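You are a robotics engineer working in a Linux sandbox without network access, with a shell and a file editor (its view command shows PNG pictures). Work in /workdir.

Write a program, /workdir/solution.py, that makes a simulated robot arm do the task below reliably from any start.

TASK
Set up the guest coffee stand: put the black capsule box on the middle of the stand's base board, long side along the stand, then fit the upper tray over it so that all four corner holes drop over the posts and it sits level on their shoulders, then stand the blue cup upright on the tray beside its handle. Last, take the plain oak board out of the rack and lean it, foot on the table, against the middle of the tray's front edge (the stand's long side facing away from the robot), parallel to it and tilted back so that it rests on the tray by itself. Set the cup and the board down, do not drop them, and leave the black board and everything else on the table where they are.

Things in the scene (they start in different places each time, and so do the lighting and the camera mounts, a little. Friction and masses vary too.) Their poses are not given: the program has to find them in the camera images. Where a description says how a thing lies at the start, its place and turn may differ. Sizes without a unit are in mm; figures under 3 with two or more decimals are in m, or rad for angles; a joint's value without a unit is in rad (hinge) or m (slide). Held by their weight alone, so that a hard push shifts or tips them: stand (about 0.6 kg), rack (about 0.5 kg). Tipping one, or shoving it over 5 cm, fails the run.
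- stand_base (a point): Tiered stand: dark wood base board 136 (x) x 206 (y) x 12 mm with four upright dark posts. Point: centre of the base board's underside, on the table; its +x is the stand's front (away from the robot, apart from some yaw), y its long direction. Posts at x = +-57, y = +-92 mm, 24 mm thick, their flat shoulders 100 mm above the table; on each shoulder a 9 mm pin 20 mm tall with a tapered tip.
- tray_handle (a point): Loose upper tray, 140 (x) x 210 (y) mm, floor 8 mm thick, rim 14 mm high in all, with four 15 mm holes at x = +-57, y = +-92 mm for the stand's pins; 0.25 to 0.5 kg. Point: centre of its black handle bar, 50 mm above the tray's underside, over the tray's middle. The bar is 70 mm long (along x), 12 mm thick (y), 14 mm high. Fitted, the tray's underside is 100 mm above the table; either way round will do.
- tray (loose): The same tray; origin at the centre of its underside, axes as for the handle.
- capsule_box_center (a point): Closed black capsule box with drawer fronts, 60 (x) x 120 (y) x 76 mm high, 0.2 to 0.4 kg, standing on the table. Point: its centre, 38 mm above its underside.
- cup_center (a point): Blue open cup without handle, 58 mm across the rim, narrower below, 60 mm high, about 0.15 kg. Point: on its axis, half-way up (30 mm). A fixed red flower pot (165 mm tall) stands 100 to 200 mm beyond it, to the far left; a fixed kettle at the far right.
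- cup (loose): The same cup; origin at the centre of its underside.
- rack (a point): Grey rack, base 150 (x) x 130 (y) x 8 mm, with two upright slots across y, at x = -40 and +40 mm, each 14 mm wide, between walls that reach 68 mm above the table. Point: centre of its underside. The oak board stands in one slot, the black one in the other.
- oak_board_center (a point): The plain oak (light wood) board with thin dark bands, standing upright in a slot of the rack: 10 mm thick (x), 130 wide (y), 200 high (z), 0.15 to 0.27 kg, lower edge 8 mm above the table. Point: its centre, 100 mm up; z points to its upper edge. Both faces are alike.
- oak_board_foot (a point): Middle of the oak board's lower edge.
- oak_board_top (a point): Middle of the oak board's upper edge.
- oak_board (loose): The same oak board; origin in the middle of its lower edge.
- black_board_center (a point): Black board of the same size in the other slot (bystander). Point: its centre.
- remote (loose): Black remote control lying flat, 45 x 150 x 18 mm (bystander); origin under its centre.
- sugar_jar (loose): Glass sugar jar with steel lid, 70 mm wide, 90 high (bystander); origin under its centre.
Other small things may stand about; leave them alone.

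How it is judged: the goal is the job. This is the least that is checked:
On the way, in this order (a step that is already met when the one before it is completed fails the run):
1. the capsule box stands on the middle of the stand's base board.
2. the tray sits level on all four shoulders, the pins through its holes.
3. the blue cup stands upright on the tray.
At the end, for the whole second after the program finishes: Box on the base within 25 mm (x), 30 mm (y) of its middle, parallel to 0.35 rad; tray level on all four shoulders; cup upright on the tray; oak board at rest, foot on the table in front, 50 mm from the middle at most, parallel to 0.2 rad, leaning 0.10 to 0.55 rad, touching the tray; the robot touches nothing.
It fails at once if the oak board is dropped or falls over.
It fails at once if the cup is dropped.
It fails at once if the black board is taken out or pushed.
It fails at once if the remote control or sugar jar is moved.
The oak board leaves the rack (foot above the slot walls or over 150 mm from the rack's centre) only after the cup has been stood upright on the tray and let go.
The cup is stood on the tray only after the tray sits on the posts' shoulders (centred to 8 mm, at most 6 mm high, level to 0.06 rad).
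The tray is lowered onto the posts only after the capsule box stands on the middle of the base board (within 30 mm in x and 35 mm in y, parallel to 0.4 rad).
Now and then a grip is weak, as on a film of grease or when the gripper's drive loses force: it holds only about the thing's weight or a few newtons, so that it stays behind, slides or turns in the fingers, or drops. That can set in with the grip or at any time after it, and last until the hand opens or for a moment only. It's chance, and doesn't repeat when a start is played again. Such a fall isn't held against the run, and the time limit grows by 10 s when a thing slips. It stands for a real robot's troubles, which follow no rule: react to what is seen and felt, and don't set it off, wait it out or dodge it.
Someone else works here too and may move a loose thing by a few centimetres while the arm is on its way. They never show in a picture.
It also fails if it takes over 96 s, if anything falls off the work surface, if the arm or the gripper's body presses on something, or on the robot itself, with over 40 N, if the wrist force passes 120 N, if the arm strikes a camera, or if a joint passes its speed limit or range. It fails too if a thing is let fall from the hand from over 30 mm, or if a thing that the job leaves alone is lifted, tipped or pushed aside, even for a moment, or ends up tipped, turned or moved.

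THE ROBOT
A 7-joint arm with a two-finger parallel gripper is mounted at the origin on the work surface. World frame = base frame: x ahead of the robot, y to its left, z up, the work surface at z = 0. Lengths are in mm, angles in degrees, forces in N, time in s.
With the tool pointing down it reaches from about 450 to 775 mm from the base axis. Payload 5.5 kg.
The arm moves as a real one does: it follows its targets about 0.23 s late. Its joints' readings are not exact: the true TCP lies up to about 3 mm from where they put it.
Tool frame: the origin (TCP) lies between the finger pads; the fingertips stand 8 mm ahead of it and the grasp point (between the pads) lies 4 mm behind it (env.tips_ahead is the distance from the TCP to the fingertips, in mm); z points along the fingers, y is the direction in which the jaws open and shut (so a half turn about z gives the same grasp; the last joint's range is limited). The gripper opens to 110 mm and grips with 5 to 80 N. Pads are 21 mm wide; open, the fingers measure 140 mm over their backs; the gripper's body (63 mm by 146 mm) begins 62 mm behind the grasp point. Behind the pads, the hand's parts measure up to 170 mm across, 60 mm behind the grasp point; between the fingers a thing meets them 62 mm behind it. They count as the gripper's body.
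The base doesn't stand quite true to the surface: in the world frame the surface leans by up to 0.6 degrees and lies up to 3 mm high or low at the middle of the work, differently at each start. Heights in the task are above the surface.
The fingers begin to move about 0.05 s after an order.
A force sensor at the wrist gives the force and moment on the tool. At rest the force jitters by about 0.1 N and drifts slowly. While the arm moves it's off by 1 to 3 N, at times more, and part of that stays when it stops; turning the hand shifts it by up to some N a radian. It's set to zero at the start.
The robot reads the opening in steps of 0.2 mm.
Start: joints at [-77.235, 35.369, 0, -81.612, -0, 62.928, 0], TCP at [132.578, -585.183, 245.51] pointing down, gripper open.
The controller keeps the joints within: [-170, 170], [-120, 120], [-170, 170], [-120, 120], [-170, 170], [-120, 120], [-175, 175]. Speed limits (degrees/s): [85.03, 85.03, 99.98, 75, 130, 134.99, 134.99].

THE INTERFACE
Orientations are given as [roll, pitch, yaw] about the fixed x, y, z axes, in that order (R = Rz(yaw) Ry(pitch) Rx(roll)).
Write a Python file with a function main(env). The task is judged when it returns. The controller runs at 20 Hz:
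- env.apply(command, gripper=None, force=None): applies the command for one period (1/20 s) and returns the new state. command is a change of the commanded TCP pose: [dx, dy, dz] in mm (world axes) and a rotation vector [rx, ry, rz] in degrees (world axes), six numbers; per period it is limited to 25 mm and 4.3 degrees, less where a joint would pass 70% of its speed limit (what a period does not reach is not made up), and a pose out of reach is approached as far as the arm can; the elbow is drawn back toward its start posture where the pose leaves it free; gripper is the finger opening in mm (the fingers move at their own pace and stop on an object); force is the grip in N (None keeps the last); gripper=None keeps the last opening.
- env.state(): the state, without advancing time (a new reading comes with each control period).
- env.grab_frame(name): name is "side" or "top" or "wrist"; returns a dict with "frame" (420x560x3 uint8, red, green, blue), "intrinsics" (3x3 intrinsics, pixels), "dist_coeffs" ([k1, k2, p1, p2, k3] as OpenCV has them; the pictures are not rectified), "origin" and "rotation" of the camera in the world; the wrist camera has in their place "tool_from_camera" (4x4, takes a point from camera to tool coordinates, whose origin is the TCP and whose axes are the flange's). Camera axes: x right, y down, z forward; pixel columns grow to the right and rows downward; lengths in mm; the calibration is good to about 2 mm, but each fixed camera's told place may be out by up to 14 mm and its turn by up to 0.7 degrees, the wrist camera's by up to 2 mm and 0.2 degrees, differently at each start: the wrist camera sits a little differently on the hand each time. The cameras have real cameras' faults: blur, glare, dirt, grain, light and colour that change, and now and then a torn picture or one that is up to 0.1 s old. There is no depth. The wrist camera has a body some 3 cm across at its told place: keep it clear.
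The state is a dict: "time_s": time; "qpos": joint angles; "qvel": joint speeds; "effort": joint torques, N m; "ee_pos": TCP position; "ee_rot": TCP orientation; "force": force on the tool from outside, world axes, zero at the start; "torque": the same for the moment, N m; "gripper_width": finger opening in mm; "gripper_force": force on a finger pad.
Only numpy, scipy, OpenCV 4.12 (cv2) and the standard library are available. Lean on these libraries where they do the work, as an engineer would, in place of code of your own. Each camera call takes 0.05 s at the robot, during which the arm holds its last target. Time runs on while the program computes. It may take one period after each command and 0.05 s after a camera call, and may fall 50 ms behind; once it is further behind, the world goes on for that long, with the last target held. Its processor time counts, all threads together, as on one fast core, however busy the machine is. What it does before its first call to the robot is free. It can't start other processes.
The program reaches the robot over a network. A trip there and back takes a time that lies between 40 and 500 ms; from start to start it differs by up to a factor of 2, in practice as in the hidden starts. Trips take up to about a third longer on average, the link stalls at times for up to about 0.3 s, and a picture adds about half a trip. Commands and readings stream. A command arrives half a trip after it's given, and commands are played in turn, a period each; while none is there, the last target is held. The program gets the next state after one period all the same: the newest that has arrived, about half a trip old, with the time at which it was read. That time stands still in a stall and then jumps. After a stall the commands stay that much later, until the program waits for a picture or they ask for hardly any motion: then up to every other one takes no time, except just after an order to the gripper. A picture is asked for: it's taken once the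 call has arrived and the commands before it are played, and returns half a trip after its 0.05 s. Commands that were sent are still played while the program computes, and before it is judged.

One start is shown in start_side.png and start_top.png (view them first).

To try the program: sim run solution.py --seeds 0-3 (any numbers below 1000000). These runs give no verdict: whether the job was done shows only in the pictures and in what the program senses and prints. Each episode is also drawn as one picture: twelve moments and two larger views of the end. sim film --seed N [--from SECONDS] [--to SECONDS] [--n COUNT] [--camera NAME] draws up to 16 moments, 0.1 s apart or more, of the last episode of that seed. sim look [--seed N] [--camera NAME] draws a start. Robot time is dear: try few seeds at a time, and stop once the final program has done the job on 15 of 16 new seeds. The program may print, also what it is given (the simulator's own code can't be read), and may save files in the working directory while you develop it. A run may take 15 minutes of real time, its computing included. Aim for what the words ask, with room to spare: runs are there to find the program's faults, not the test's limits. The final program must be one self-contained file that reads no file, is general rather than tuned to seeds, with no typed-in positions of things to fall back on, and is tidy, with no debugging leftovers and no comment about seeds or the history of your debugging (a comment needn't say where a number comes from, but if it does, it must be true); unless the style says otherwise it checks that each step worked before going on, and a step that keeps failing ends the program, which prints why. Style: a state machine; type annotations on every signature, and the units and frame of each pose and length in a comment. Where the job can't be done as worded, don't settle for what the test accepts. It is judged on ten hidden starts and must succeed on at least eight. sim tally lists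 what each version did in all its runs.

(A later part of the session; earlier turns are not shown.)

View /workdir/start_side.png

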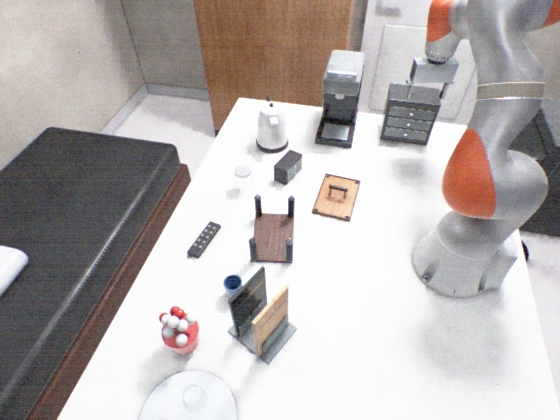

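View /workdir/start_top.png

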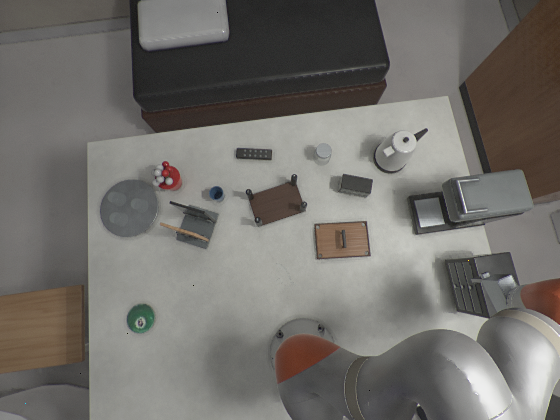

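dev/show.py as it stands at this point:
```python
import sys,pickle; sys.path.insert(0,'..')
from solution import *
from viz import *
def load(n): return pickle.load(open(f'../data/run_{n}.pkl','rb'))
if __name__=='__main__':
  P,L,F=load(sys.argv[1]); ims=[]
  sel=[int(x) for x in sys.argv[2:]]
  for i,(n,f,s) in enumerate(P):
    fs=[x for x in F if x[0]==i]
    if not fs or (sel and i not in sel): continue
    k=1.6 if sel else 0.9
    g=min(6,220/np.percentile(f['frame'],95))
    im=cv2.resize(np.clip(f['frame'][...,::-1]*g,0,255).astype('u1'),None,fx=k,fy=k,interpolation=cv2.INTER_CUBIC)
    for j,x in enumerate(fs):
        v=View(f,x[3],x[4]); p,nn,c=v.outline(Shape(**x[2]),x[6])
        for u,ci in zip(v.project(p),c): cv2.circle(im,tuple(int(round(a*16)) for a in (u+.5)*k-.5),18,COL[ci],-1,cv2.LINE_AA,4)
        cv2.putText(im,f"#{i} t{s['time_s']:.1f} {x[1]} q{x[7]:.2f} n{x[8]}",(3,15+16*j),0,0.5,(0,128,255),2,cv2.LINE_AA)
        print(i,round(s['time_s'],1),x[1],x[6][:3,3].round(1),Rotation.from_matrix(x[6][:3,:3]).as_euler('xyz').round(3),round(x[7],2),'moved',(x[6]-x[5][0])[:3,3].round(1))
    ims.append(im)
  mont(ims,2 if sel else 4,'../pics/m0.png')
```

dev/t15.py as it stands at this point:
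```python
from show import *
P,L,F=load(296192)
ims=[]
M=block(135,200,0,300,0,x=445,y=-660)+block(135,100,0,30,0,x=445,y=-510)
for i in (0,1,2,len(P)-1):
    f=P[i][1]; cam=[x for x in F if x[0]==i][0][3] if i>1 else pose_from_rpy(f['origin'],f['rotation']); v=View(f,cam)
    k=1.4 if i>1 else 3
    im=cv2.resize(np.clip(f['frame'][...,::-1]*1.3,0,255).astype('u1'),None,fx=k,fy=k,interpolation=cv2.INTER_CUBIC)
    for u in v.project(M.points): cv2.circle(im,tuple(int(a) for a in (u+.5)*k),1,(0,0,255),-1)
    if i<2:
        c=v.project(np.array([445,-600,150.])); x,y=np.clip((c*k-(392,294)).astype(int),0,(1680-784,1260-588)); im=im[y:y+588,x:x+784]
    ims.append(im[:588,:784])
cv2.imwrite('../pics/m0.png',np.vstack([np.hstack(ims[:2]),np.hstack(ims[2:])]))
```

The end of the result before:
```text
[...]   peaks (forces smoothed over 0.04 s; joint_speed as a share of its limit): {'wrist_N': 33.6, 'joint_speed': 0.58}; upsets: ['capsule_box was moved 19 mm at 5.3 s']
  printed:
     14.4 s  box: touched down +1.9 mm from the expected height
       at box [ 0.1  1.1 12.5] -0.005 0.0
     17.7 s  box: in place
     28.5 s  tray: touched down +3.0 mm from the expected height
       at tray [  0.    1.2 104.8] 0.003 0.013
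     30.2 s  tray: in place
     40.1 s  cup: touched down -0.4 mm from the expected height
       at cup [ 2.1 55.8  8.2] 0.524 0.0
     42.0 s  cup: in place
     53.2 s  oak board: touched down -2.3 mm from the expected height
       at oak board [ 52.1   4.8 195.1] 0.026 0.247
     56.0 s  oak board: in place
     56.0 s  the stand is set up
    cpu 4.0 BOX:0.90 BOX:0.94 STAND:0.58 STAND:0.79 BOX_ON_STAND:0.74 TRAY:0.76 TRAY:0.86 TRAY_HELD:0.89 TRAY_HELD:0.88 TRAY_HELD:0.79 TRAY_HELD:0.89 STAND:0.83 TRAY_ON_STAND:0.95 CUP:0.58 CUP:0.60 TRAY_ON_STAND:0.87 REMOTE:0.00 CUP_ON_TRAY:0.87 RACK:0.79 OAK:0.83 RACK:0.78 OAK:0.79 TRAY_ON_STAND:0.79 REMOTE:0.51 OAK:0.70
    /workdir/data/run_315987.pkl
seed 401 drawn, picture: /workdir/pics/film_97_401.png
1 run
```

```bash
cd /workdir/dev && cat > t17.py <<'E'
from show import *
from collections import deque
class Env:
    def __init__(s,lag,off,rng): s.T=shifted(tool_down(np.pi),(500,0,200)); s.M=s.T.copy(); s.q=deque([np.zeros(6)]*lag); s.t=0; s.r=rng; s.off=off; s.n=0; s.state_()
    def state_(s): s.s=dict(time_s=s.t,ee_pos=s.M[:3,3]+s.r.normal(0,.03,3),ee_rot=Rotation.from_matrix(s.M[:3,:3]).as_euler('xyz',degrees=True)+s.r.normal(0,.008,3),gripper_width=80,force=np.zeros(3))
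    def state(s): return s.s
    def apply(s,c,gripper=None,force=None):
        s.q.append(np.array(c)); c=s.q.popleft(); s.n+=1
        s.T=shifted(s.T,c[:3]+(s.off if s.n==3 else 0)); s.M[:3,3]+=.33*(s.T-s.M)[:3,3]; s.t+=.05; s.state_(); return s.s
rng=np.random.default_rng(0)
for lag in (1,5,10,16):
  for o in (0,1.3,2.2,8):
    e=Env(lag,np.array([o,0,0.]),rng); a=Arm(e); g=shifted(a.target,(0,100,0)); a.move(g); t=e.t; a.settle(1.2)
    print(lag,o,round(e.t-t,2),round(distance(e.T,g),2))
E
python3 t17.py | column -c 160
```

```bash
cd /workdir && sim run solution.py --seeds 500-503 2>&1 | tail -80
```

```text
bash: column: command not found
Exception ignored on flushing sys.stdout:
BrokenPipeError: [Errno 32] Broken pipe
```

```text
seed 500: ran (61.7 s, 0.74 s of it while the program computed)
  peaks (forces smoothed over 0.04 s; joint_speed as a share of its limit): {'wrist_N': 28.32, 'joint_speed': 0.55}; upsets: ['capsule_box was moved 22 mm at 4.9 s']
  printed:
     14.8 s  box: touched down -4.2 mm from the expected height
     18.2 s  box: in place
     30.0 s  tray: touched down +4.0 mm from the expected height
     31.9 s  tray: in place
     42.0 s  cup: touched down +1.3 mm from the expected height
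     43.8 s  cup: in place
     57.6 s  oak board: touched down -0.9 mm from the expected height
     60.3 s  oak board: in place
     60.3 s  the stand is set up
seed 501: ran (57.78 s, 0.72 s of it while the program computed)
  peaks (forces smoothed over 0.04 s; joint_speed as a share of its limit): {'wrist_N': 33.86, 'joint_speed': 0.58}
  printed:
     15.0 s  box: touched down -2.0 mm from the expected height
     18.4 s  box: in place
     29.0 s  tray: touched down +1.4 mm from the expected height
     30.7 s  tray: in place
     40.4 s  cup: touched down +1.1 mm from the expected height
     42.1 s  cup: in place
     54.0 s  oak board: touched down -2.6 mm from the expected height
     56.4 s  oak board: in place
     56.4 s  the stand is set up
seed 502: ran (59.0 s, 0.72 s of it while the program computed)
  peaks (forces smoothed over 0.04 s; joint_speed as a share of its limit): {'wrist_N': 32.79, 'joint_speed': 0.59}; upsets: ['capsule_box was moved 20 mm at 4.4 s']
  printed:
     14.5 s  box: touched down +2.2 mm from the expected height
     17.9 s  box: in place
     29.2 s  tray: touched down +2.7 mm from the expected height
     31.0 s  tray: in place
     40.4 s  cup: touched down -0.4 mm from the expected height
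     42.6 s  cup: in place
     55.1 s  oak board: touched down -2.2 mm from the expected height
     57.6 s  oak board: in place
     57.6 s  the stand is set up
seed 503: ran (59.81 s, 1.15 s of it while the program computed)
  peaks (forces smoothed over 0.04 s; joint_speed as a share of its limit): {'wrist_N': 32.65, 'joint_speed': 0.58}
  printed:
     14.5 s  box: touched down -1.4 mm from the expected height
     17.8 s  box: in place
     28.1 s  tray: touched down +3.6 mm from the expected height
     29.8 s  tray: in place
     41.2 s  cup: touched down -0.5 mm from the expected height
     42.9 s  cup: in place
     55.6 s  oak board: touched down -0.9 mm from the expected height
     58.5 s  oak board: in place
     58.5 s  the stand is set up
seed 500 drawn, picture: /workdir/pics/film_101_500.png
seed 501 drawn, picture: /workdir/pics/film_101_501.png
seed 502 drawn, picture: /workdir/pics/film_101_502.png
seed 503 drawn, picture: /workdir/pics/film_101_503.png
4 run
```

```bash
cd /workdir/dev && python3 t17.py | paste - - - -
```

```bash
cd /workdir && sim run solution.py --seeds 504-507 2>&1 | tail -80
```

```text
1 0 0.45 0.02	1 1.3 1.45 0.7	1 2.2 1.55 0.03	1 8 1.75 0.04
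5 0 0.65 0.03	5 1.3 2.05 0.69	5 2.2 2.0 0.05	5 8 2.1 0.06
10 0 0.9 0.07	10 1.3 2.15 0.61	10 2.2 2.45 0.04	10 8 2.5 0.01
16 0 1.2 0.02	16 1.3 2.95 1.32	16 2.2 2.8 2.25	16 8 3.45 0.06
```

```text
seed 504: ran (59.61 s, 0.79 s of it while the program computed)
  peaks (forces smoothed over 0.04 s; joint_speed as a share of its limit): {'wrist_N': 29.75, 'joint_speed': 0.55}
  printed:
     14.5 s  box: touched down +0.3 mm from the expected height
     18.1 s  box: in place
     29.6 s  tray: touched down +0.0 mm from the expected height
     31.5 s  tray: in place
     41.4 s  cup: touched down -1.6 mm from the expected height
     43.6 s  cup: in place
     55.2 s  oak board: touched down -2.3 mm from the expected height
     58.2 s  oak board: in place
     58.2 s  the stand is set up
seed 505: ran (58.92 s, 0.81 s of it while the program computed)
  peaks (forces smoothed over 0.04 s; joint_speed as a share of its limit): {'wrist_N': 32.98, 'joint_speed': 0.53}
  printed:
     14.6 s  box: touched down -1.4 mm from the expected height
     18.1 s  box: in place
     29.5 s  tray: touched down -4.8 mm from the expected height
     31.6 s  tray: in place
     42.2 s  cup: touched down -2.9 mm from the expected height
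     43.9 s  cup: in place
     55.0 s  oak board: touched down -2.2 mm from the expected height
     57.6 s  oak board: in place
     57.6 s  the stand is set up
seed 506: ran (60.82 s, 0.74 s of it while the program computed)
  peaks (forces smoothed over 0.04 s; joint_speed as a share of its limit): {'wrist_N': 29.07, 'joint_speed': 0.58}; upsets: ['capsule_box was moved 34 mm at 4.5 s']
  printed:
     15.6 s  box: touched down -3.8 mm from the expected height
     19.5 s  box: in place
     30.9 s  tray: touched down -1.9 mm from the expected height
     33.0 s  tray: in place
     42.8 s  cup: touched down +1.6 mm from the expected height
     44.6 s  cup: in place
     56.3 s  oak board: touched down -1.5 mm from the expected height
     59.4 s  oak board: in place
     59.4 s  the stand is set up
seed 507: ran (63.93 s, 0.56 s of it while the program computed)
  peaks (forces smoothed over 0.04 s; joint_speed as a share of its limit): {'wrist_N': 32.23, 'joint_speed': 0.56}
  printed:
     15.2 s  box: touched down -1.2 mm from the expected height
     19.1 s  box: in place
     30.8 s  tray: touched down +1.0 mm from the expected height
     33.0 s  tray: in place
     43.8 s  cup: touched down +0.6 mm from the expected height
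     45.9 s  cup: in place
     59.8 s  oak board: touched down -2.4 mm from the expected height
     62.5 s  oak board: in place
     62.5 s  the stand is set up
seed 504 drawn, picture: /workdir/pics/film_105_504.png
seed 505 drawn, picture: /workdir/pics/film_105_505.png
seed 506 drawn, picture: /workdir/pics/film_105_506.png
seed 507 drawn, picture: /workdir/pics/film_105_507.png
4 run
```

```bash
cd /workdir && sim run solution.py --seeds 508-511 2>&1 | tail -80
```

```text
seed 508: ran (59.23 s, 0.78 s of it while the program computed)
  peaks (forces smoothed over 0.04 s; joint_speed as a share of its limit): {'wrist_N': 37.4, 'joint_speed': 0.55}; upsets: ['capsule_box was moved 34 mm at 5.8 s']
  printed:
      6.8 s  box: 34 mm from where it was
     15.5 s  box: touched down +0.3 mm from the expected height
     19.0 s  box: in place
     29.6 s  tray: touched down +3.3 mm from the expected height
     31.5 s  tray: in place
     41.2 s  cup: touched down -0.4 mm from the expected height
     43.1 s  cup: in place
     55.2 s  oak board: touched down -1.4 mm from the expected height
     57.8 s  oak board: in place
     57.8 s  the stand is set up
seed 509: ran (59.01 s, 0.36 s of it while the program computed)
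  peaks (forces smoothed over 0.04 s; joint_speed as a share of its limit): {'wrist_N': 34.3, 'joint_speed': 0.56}
  printed:
     14.5 s  box: touched down +3.6 mm from the expected height
     18.3 s  box: in place
     29.2 s  tray: touched down +2.3 mm from the expected height
     31.1 s  tray: in place
     41.0 s  cup: touched down -1.0 mm from the expected height
     43.1 s  cup: in place
     54.7 s  oak board: touched down -1.6 mm from the expected height
     57.6 s  oak board: in place
     57.6 s  the stand is set up
seed 510: ran (60.67 s, 2.38 s of it while the program computed)
  peaks (forces smoothed over 0.04 s; joint_speed as a share of its limit): {'wrist_N': 35.49, 'joint_speed': 0.54}
  printed:
      8.4 s  box: 12 mm from where it was
     17.0 s  box: touched down -0.4 mm from the expected height
     20.4 s  box: in place
     31.2 s  tray: touched down +2.9 mm from the expected height
     33.0 s  tray: in place
     43.4 s  cup: touched down +0.2 mm from the expected height
     45.2 s  cup: in place
     56.7 s  oak board: touched down -1.6 mm from the expected height
     59.3 s  oak board: in place
     59.3 s  the stand is set up
seed 511: ran (58.97 s, 0.61 s of it while the program computed)
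  peaks (forces smoothed over 0.04 s; joint_speed as a share of its limit): {'wrist_N': 30.29, 'joint_speed': 0.58}
  printed:
     13.6 s  box: touched down +14.9 mm from the expected height
     17.3 s  box: in place
     27.9 s  tray: touched down +0.6 mm from the expected height
     30.1 s  tray: in place
     40.3 s  cup: touched down -3.6 mm from the expected height
     42.1 s  cup: in place
     54.1 s  oak board: touched down -2.1 mm from the expected height
     57.6 s  oak board: in place
     57.6 s  the stand is set up
seed 508 drawn, picture: /workdir/pics/film_109_508.png
seed 509 drawn, picture: /workdir/pics/film_109_509.png
seed 510 drawn, picture: /workdir/pics/film_109_510.png
seed 511 drawn, picture: /workdir/pics/film_109_511.png
4 run
```

```bash
cd /workdir && sim film --seed 511 --from 6 --to 17 --n 16 --camera wrist
```

View /workdir/pics/film_109_511.png

```text
picture: /workdir/pics/part_3_511.png
```

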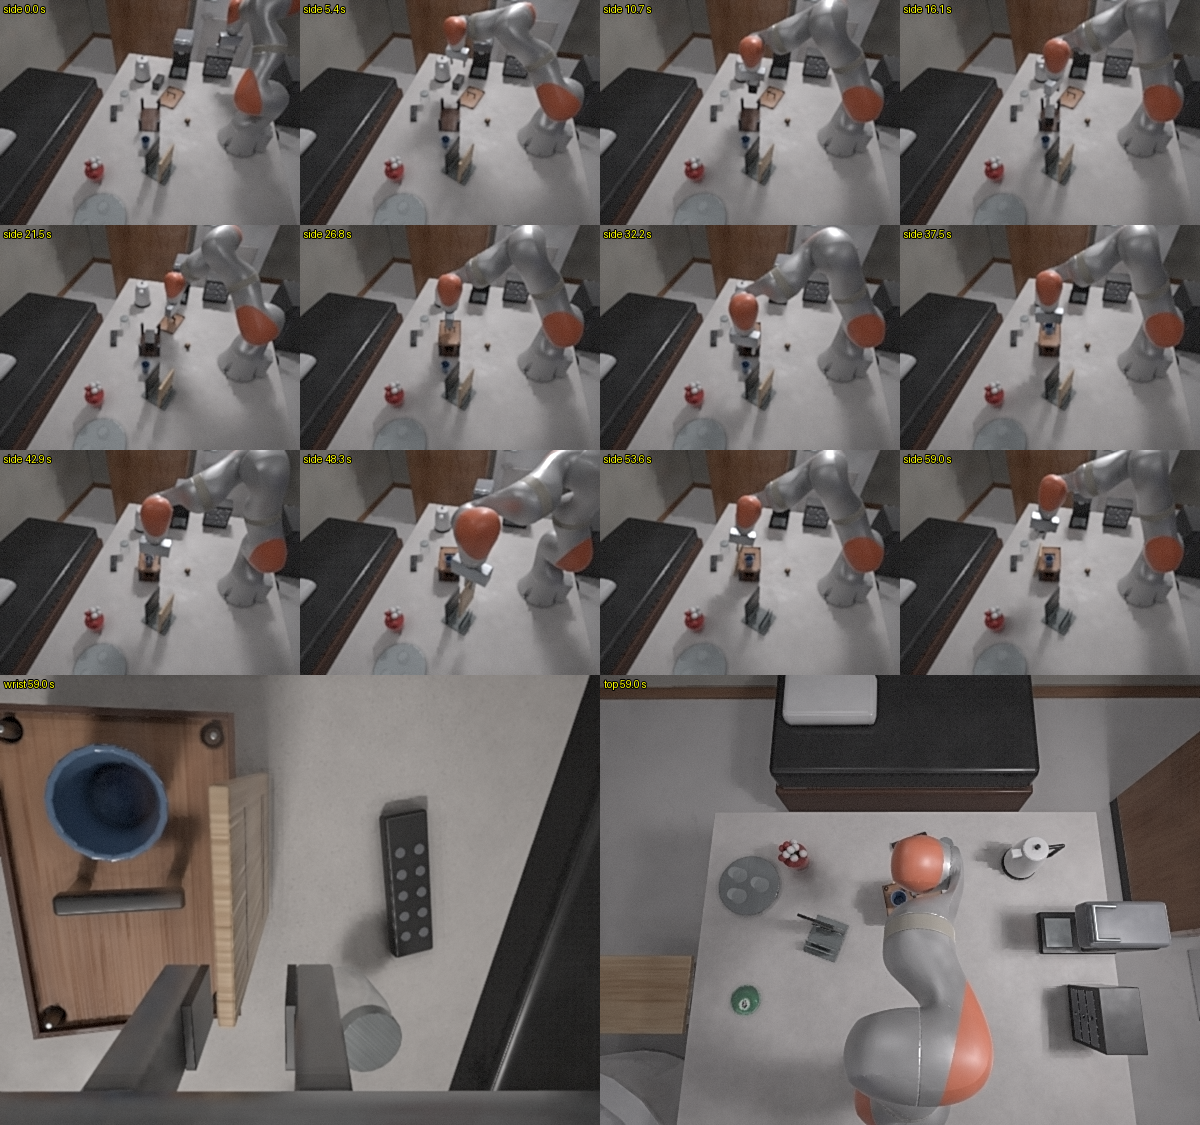

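View /workdir/pics/part_3_511.png

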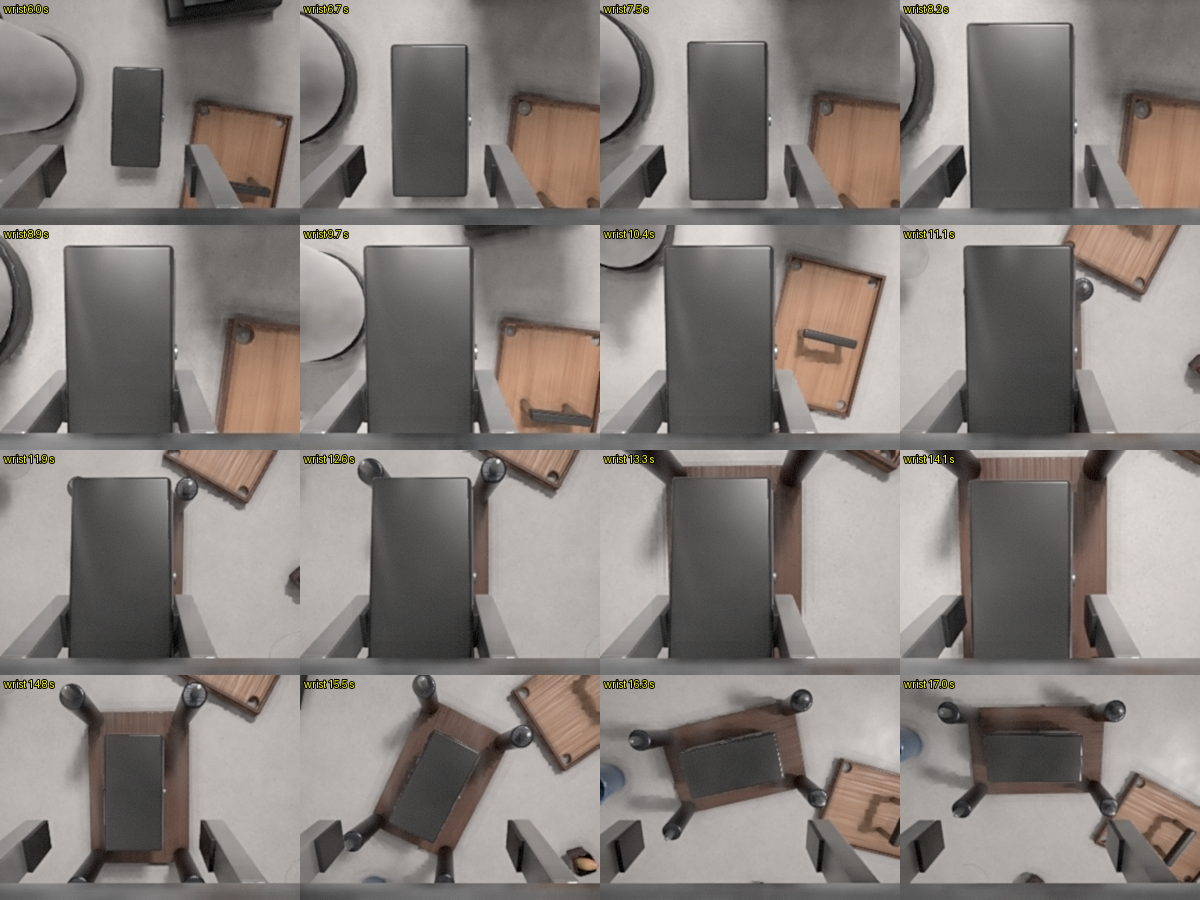

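```bash
cd /workdir && sim run solution.py --seeds 512-515 2>&1 | tail -80
```

```text
seed 512: ran (58.38 s, 0.64 s of it while the program computed)
  peaks (forces smoothed over 0.04 s; joint_speed as a share of its limit): {'wrist_N': 32.9, 'joint_speed': 0.53}
  printed:
     13.7 s  box: touched down -2.3 mm from the expected height
     17.1 s  box: in place
     28.8 s  tray: touched down +3.3 mm from the expected height
     31.0 s  tray: in place
     40.8 s  cup: touched down +2.0 mm from the expected height
     42.8 s  cup: in place
     54.4 s  oak board: touched down -1.7 mm from the expected height
     57.0 s  oak board: in place
     57.0 s  the stand is set up
seed 513: ran (57.17 s, 0.57 s of it while the program computed)
  peaks (forces smoothed over 0.04 s; joint_speed as a share of its limit): {'wrist_N': 34.55, 'joint_speed': 0.57}; upsets: ['capsule_box was moved 31 mm at 4.2 s']
  printed:
     13.9 s  box: touched down -1.3 mm from the expected height
     17.2 s  box: in place
     28.6 s  tray: touched down +1.3 mm from the expected height
     30.4 s  tray: in place
     40.4 s  cup: touched down -5.3 mm from the expected height
     42.1 s  cup: in place
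     53.4 s  oak board: touched down +3.7 mm from the expected height
     55.8 s  oak board: in place
     55.8 s  the stand is set up
seed 514: ran (58.81 s, 0.82 s of it while the program computed)
  peaks (forces smoothed over 0.04 s; joint_speed as a share of its limit): {'wrist_N': 34.41, 'joint_speed': 0.55}
  printed:
     15.6 s  box: touched down -4.1 mm from the expected height
     19.2 s  box: in place
     30.4 s  tray: touched down +4.2 mm from the expected height
     32.6 s  tray: in place
     42.1 s  cup: touched down +0.4 mm from the expected height
     43.8 s  cup: in place
     55.0 s  oak board: touched down -0.4 mm from the expected height
     57.5 s  oak board: in place
     57.5 s  the stand is set up
seed 515: ran (69.69 s, 1.66 s of it while the program computed)
  peaks (forces smoothed over 0.04 s; joint_speed as a share of its limit): {'wrist_N': 29.83, 'joint_speed': 0.54}
  printed:
     15.6 s  box: touched down +2.8 mm from the expected height
     19.0 s  box: in place
     24.0 s  tray: CARRY failed: the grip fell to 26.7 N
     29.1 s  tray: CARRY failed: the grip fell to 15.9 N
     40.1 s  tray: touched down +3.4 mm from the expected height
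     42.0 s  tray: in place
     52.7 s  cup: touched down -4.9 mm from the expected height
     54.6 s  cup: in place
     65.8 s  oak board: touched down -1.9 mm from the expected height
     68.3 s  oak board: in place
     68.3 s  the stand is set up
seed 512 drawn, picture: /workdir/pics/film_113_512.png
seed 513 drawn, picture: /workdir/pics/film_113_513.png
seed 514 drawn, picture: /workdir/pics/film_113_514.png
seed 515 drawn, picture: /workdir/pics/film_113_515.png
4 run
```

```bash
cd /workdir && python3 - <<'E'
import cv2,glob,numpy as np
ims=[]
for s in range(500,516):
    im=cv2.imread(glob.glob(f'pics/film_*_{s}.png')[0])[675:1125,:600]
    im=np.clip(im*(200/np.percentile(im,90)),0,255).astype('u1'); im=cv2.resize(im,(440,330),interpolation=cv2.INTER_AREA)
    cv2.putText(im,str(s),(370,25),0,0.8,(0,0,255),2); ims.append(im)
cv2.imwrite('pics/m0.png',np.vstack([np.hstack(ims[i:i+4]) for i in range(0,16,4)]))
E
sim tally | tail -30; grep -nE "seed|DBG|debug|open\(|pickle" solution.py; python3 -m pyflakes solution.py 2>&1 | head; md5sum solution.py; cat dev/p1_vision.py dev/p2_job.py | md5sum
```

View /workdir/pics/m0.png

View /workdir/pics/film_113_515.png

```text
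versions 1-8: 63 runs
version 9, dev/f1.py: 1 runs, on seeds 28; peak wrist force 6 N, highest fall 102 mm, largest shift of a thing to be left alone 0 mm
version 10, dev/f2.py: 1 runs, on seeds 2; peak wrist force 29 N, highest fall 101 mm, largest shift of a thing to be left alone 0 mm
version 11, dev/f1.py: 1 runs, on seeds 28; peak wrist force 39 N, highest fall 0 mm, largest shift of a thing to be left alone 0 mm
version 12, dev/rec.py: 4 runs, on seeds 100-103; peak wrist force 34 N, highest fall 0 mm, largest shift of a thing to be left alone 0 mm
version 13, solution.py: 8 runs, on seeds 200-207; peak wrist force 36 N, highest fall 0 mm, largest shift of a thing to be left alone 0 mm
version 14, dev/rec.py: 3 runs, on seeds 201,203,205; peak wrist force 36 N, highest fall 0 mm, largest shift of a thing to be left alone 0 mm
version 15, solution.py: 8 runs, on seeds 300-307; peak wrist force 70 N, highest fall 0 mm, largest shift of a thing to be left alone 0 mm
version 16, dev/rec.py: 1 runs, on seeds 304; peak wrist force 3 N, highest fall 0 mm, largest shift of a thing to be left alone 0 mm
version 17, dev/rec.py: 2 runs, on seeds 304,401; peak wrist force 34 N, highest fall 0 mm, largest shift of a thing to be left alone 0 mm
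version 18, solution.py: 4 runs, on seeds 400-403; peak wrist force 36 N, highest fall 0 mm, largest shift of a thing to be left alone 0 mm
version 19, dev/rec.py: 1 runs, on seeds 401; peak wrist force 34 N, highest fall 0 mm, largest shift of a thing to be left alone 0 mm
version 20, solution.py as it stands: 16 runs, on seeds 500-515; peak wrist force 37 N, highest fall 0 mm, largest shift of a thing to be left alone 0 mm
63c09c8ee88ee8ceb6d239ae1fcfc126  solution.py
63c09c8ee88ee8ceb6d239ae1fcfc126  -
```

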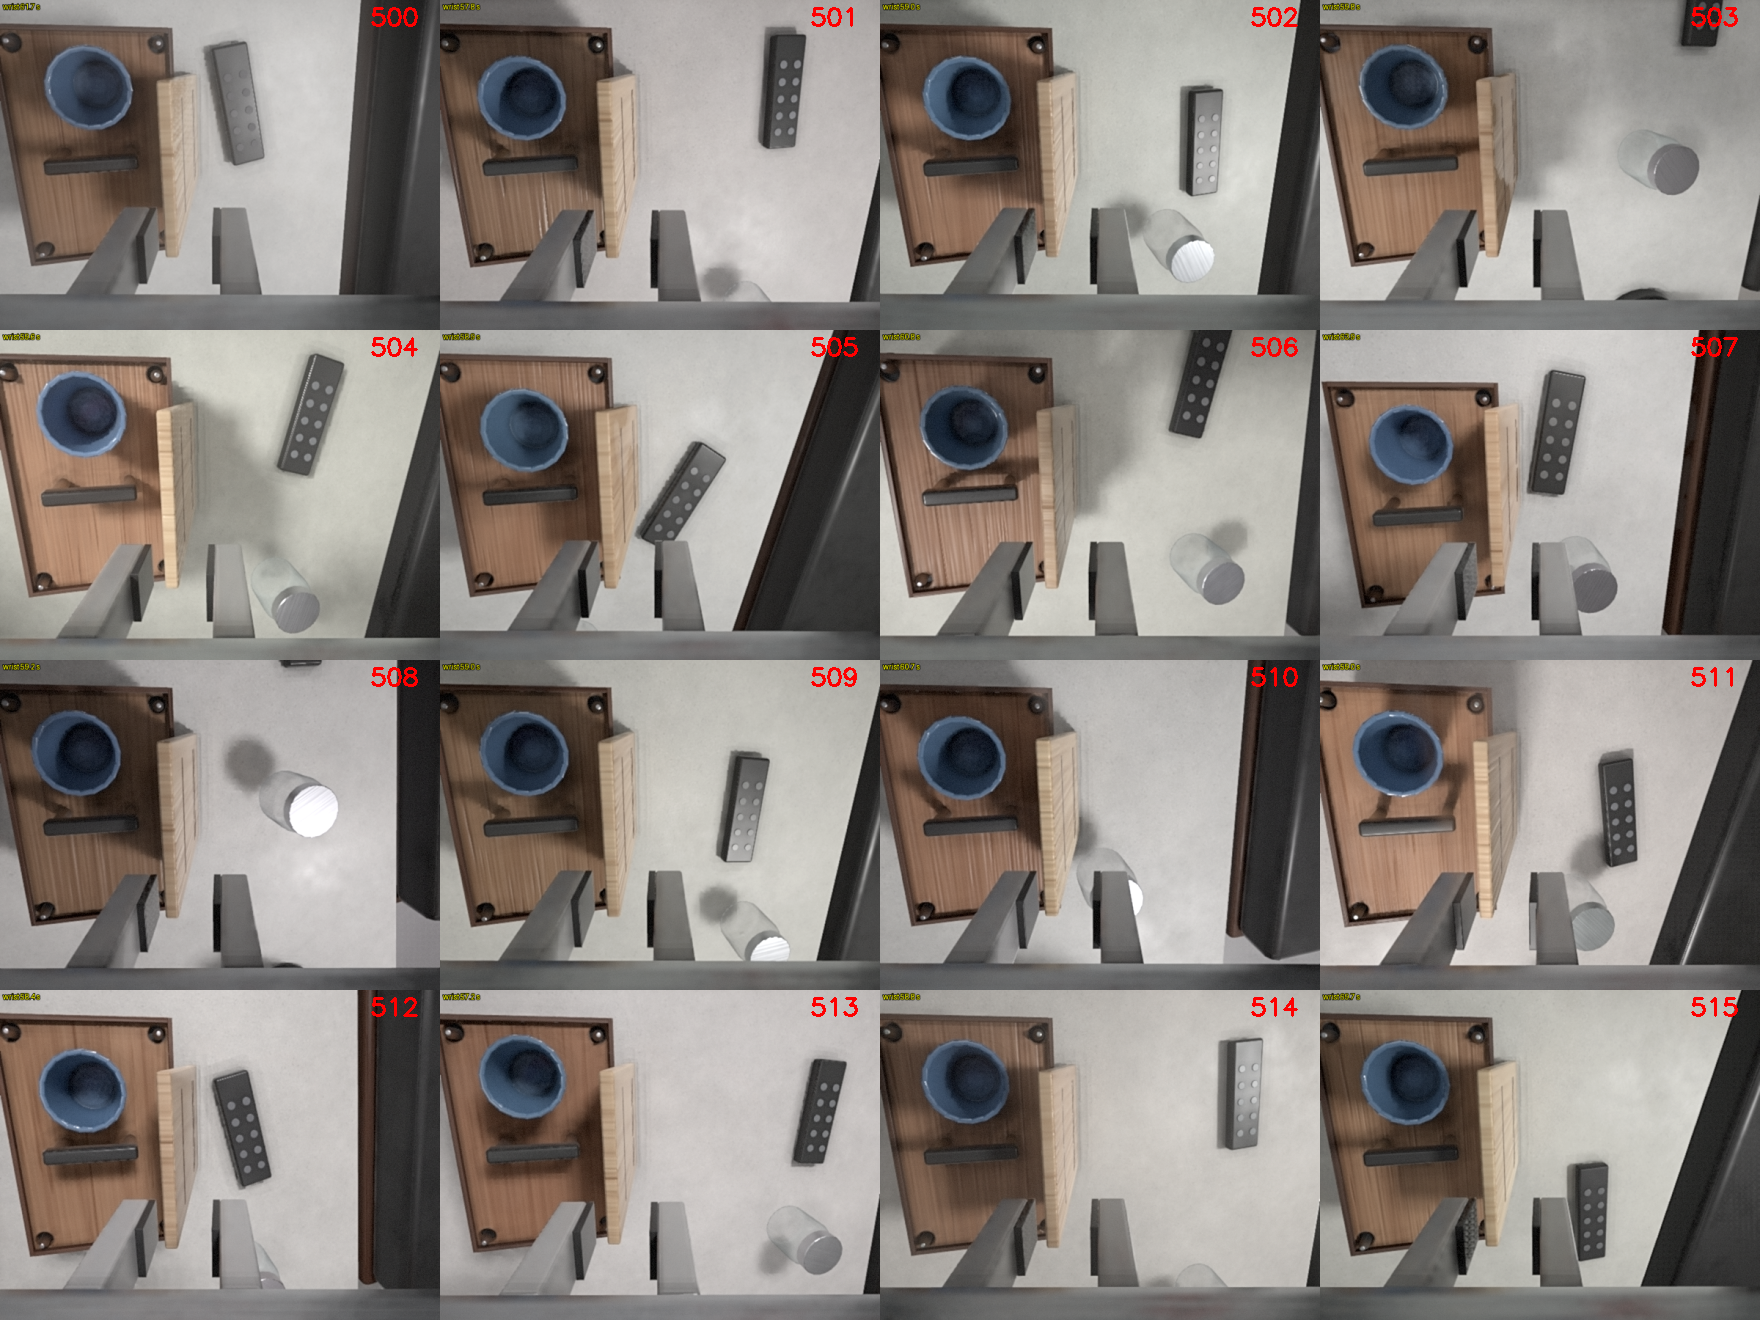

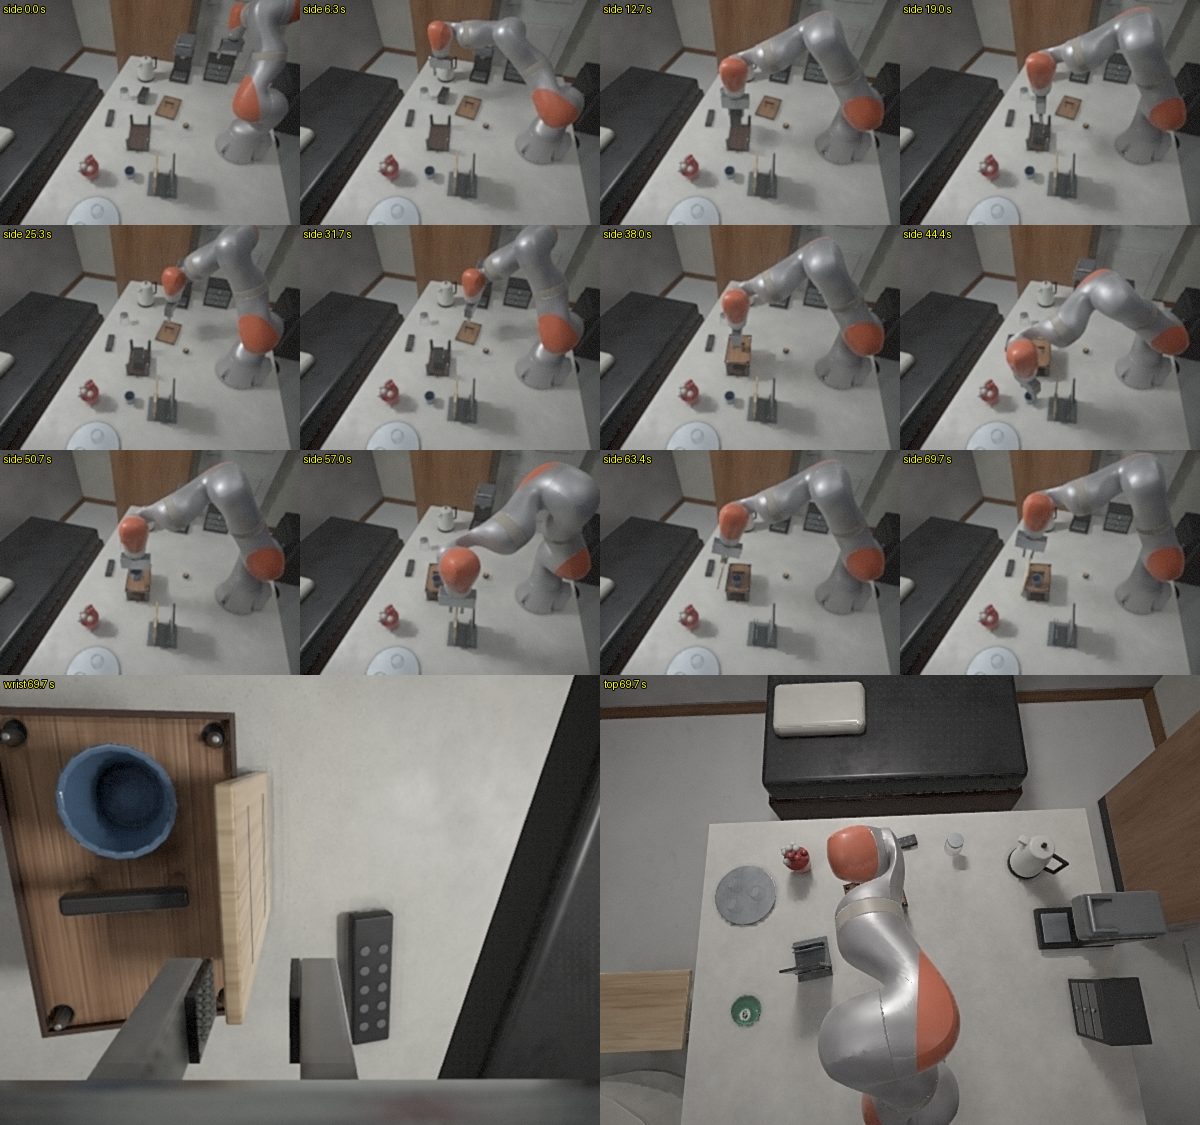

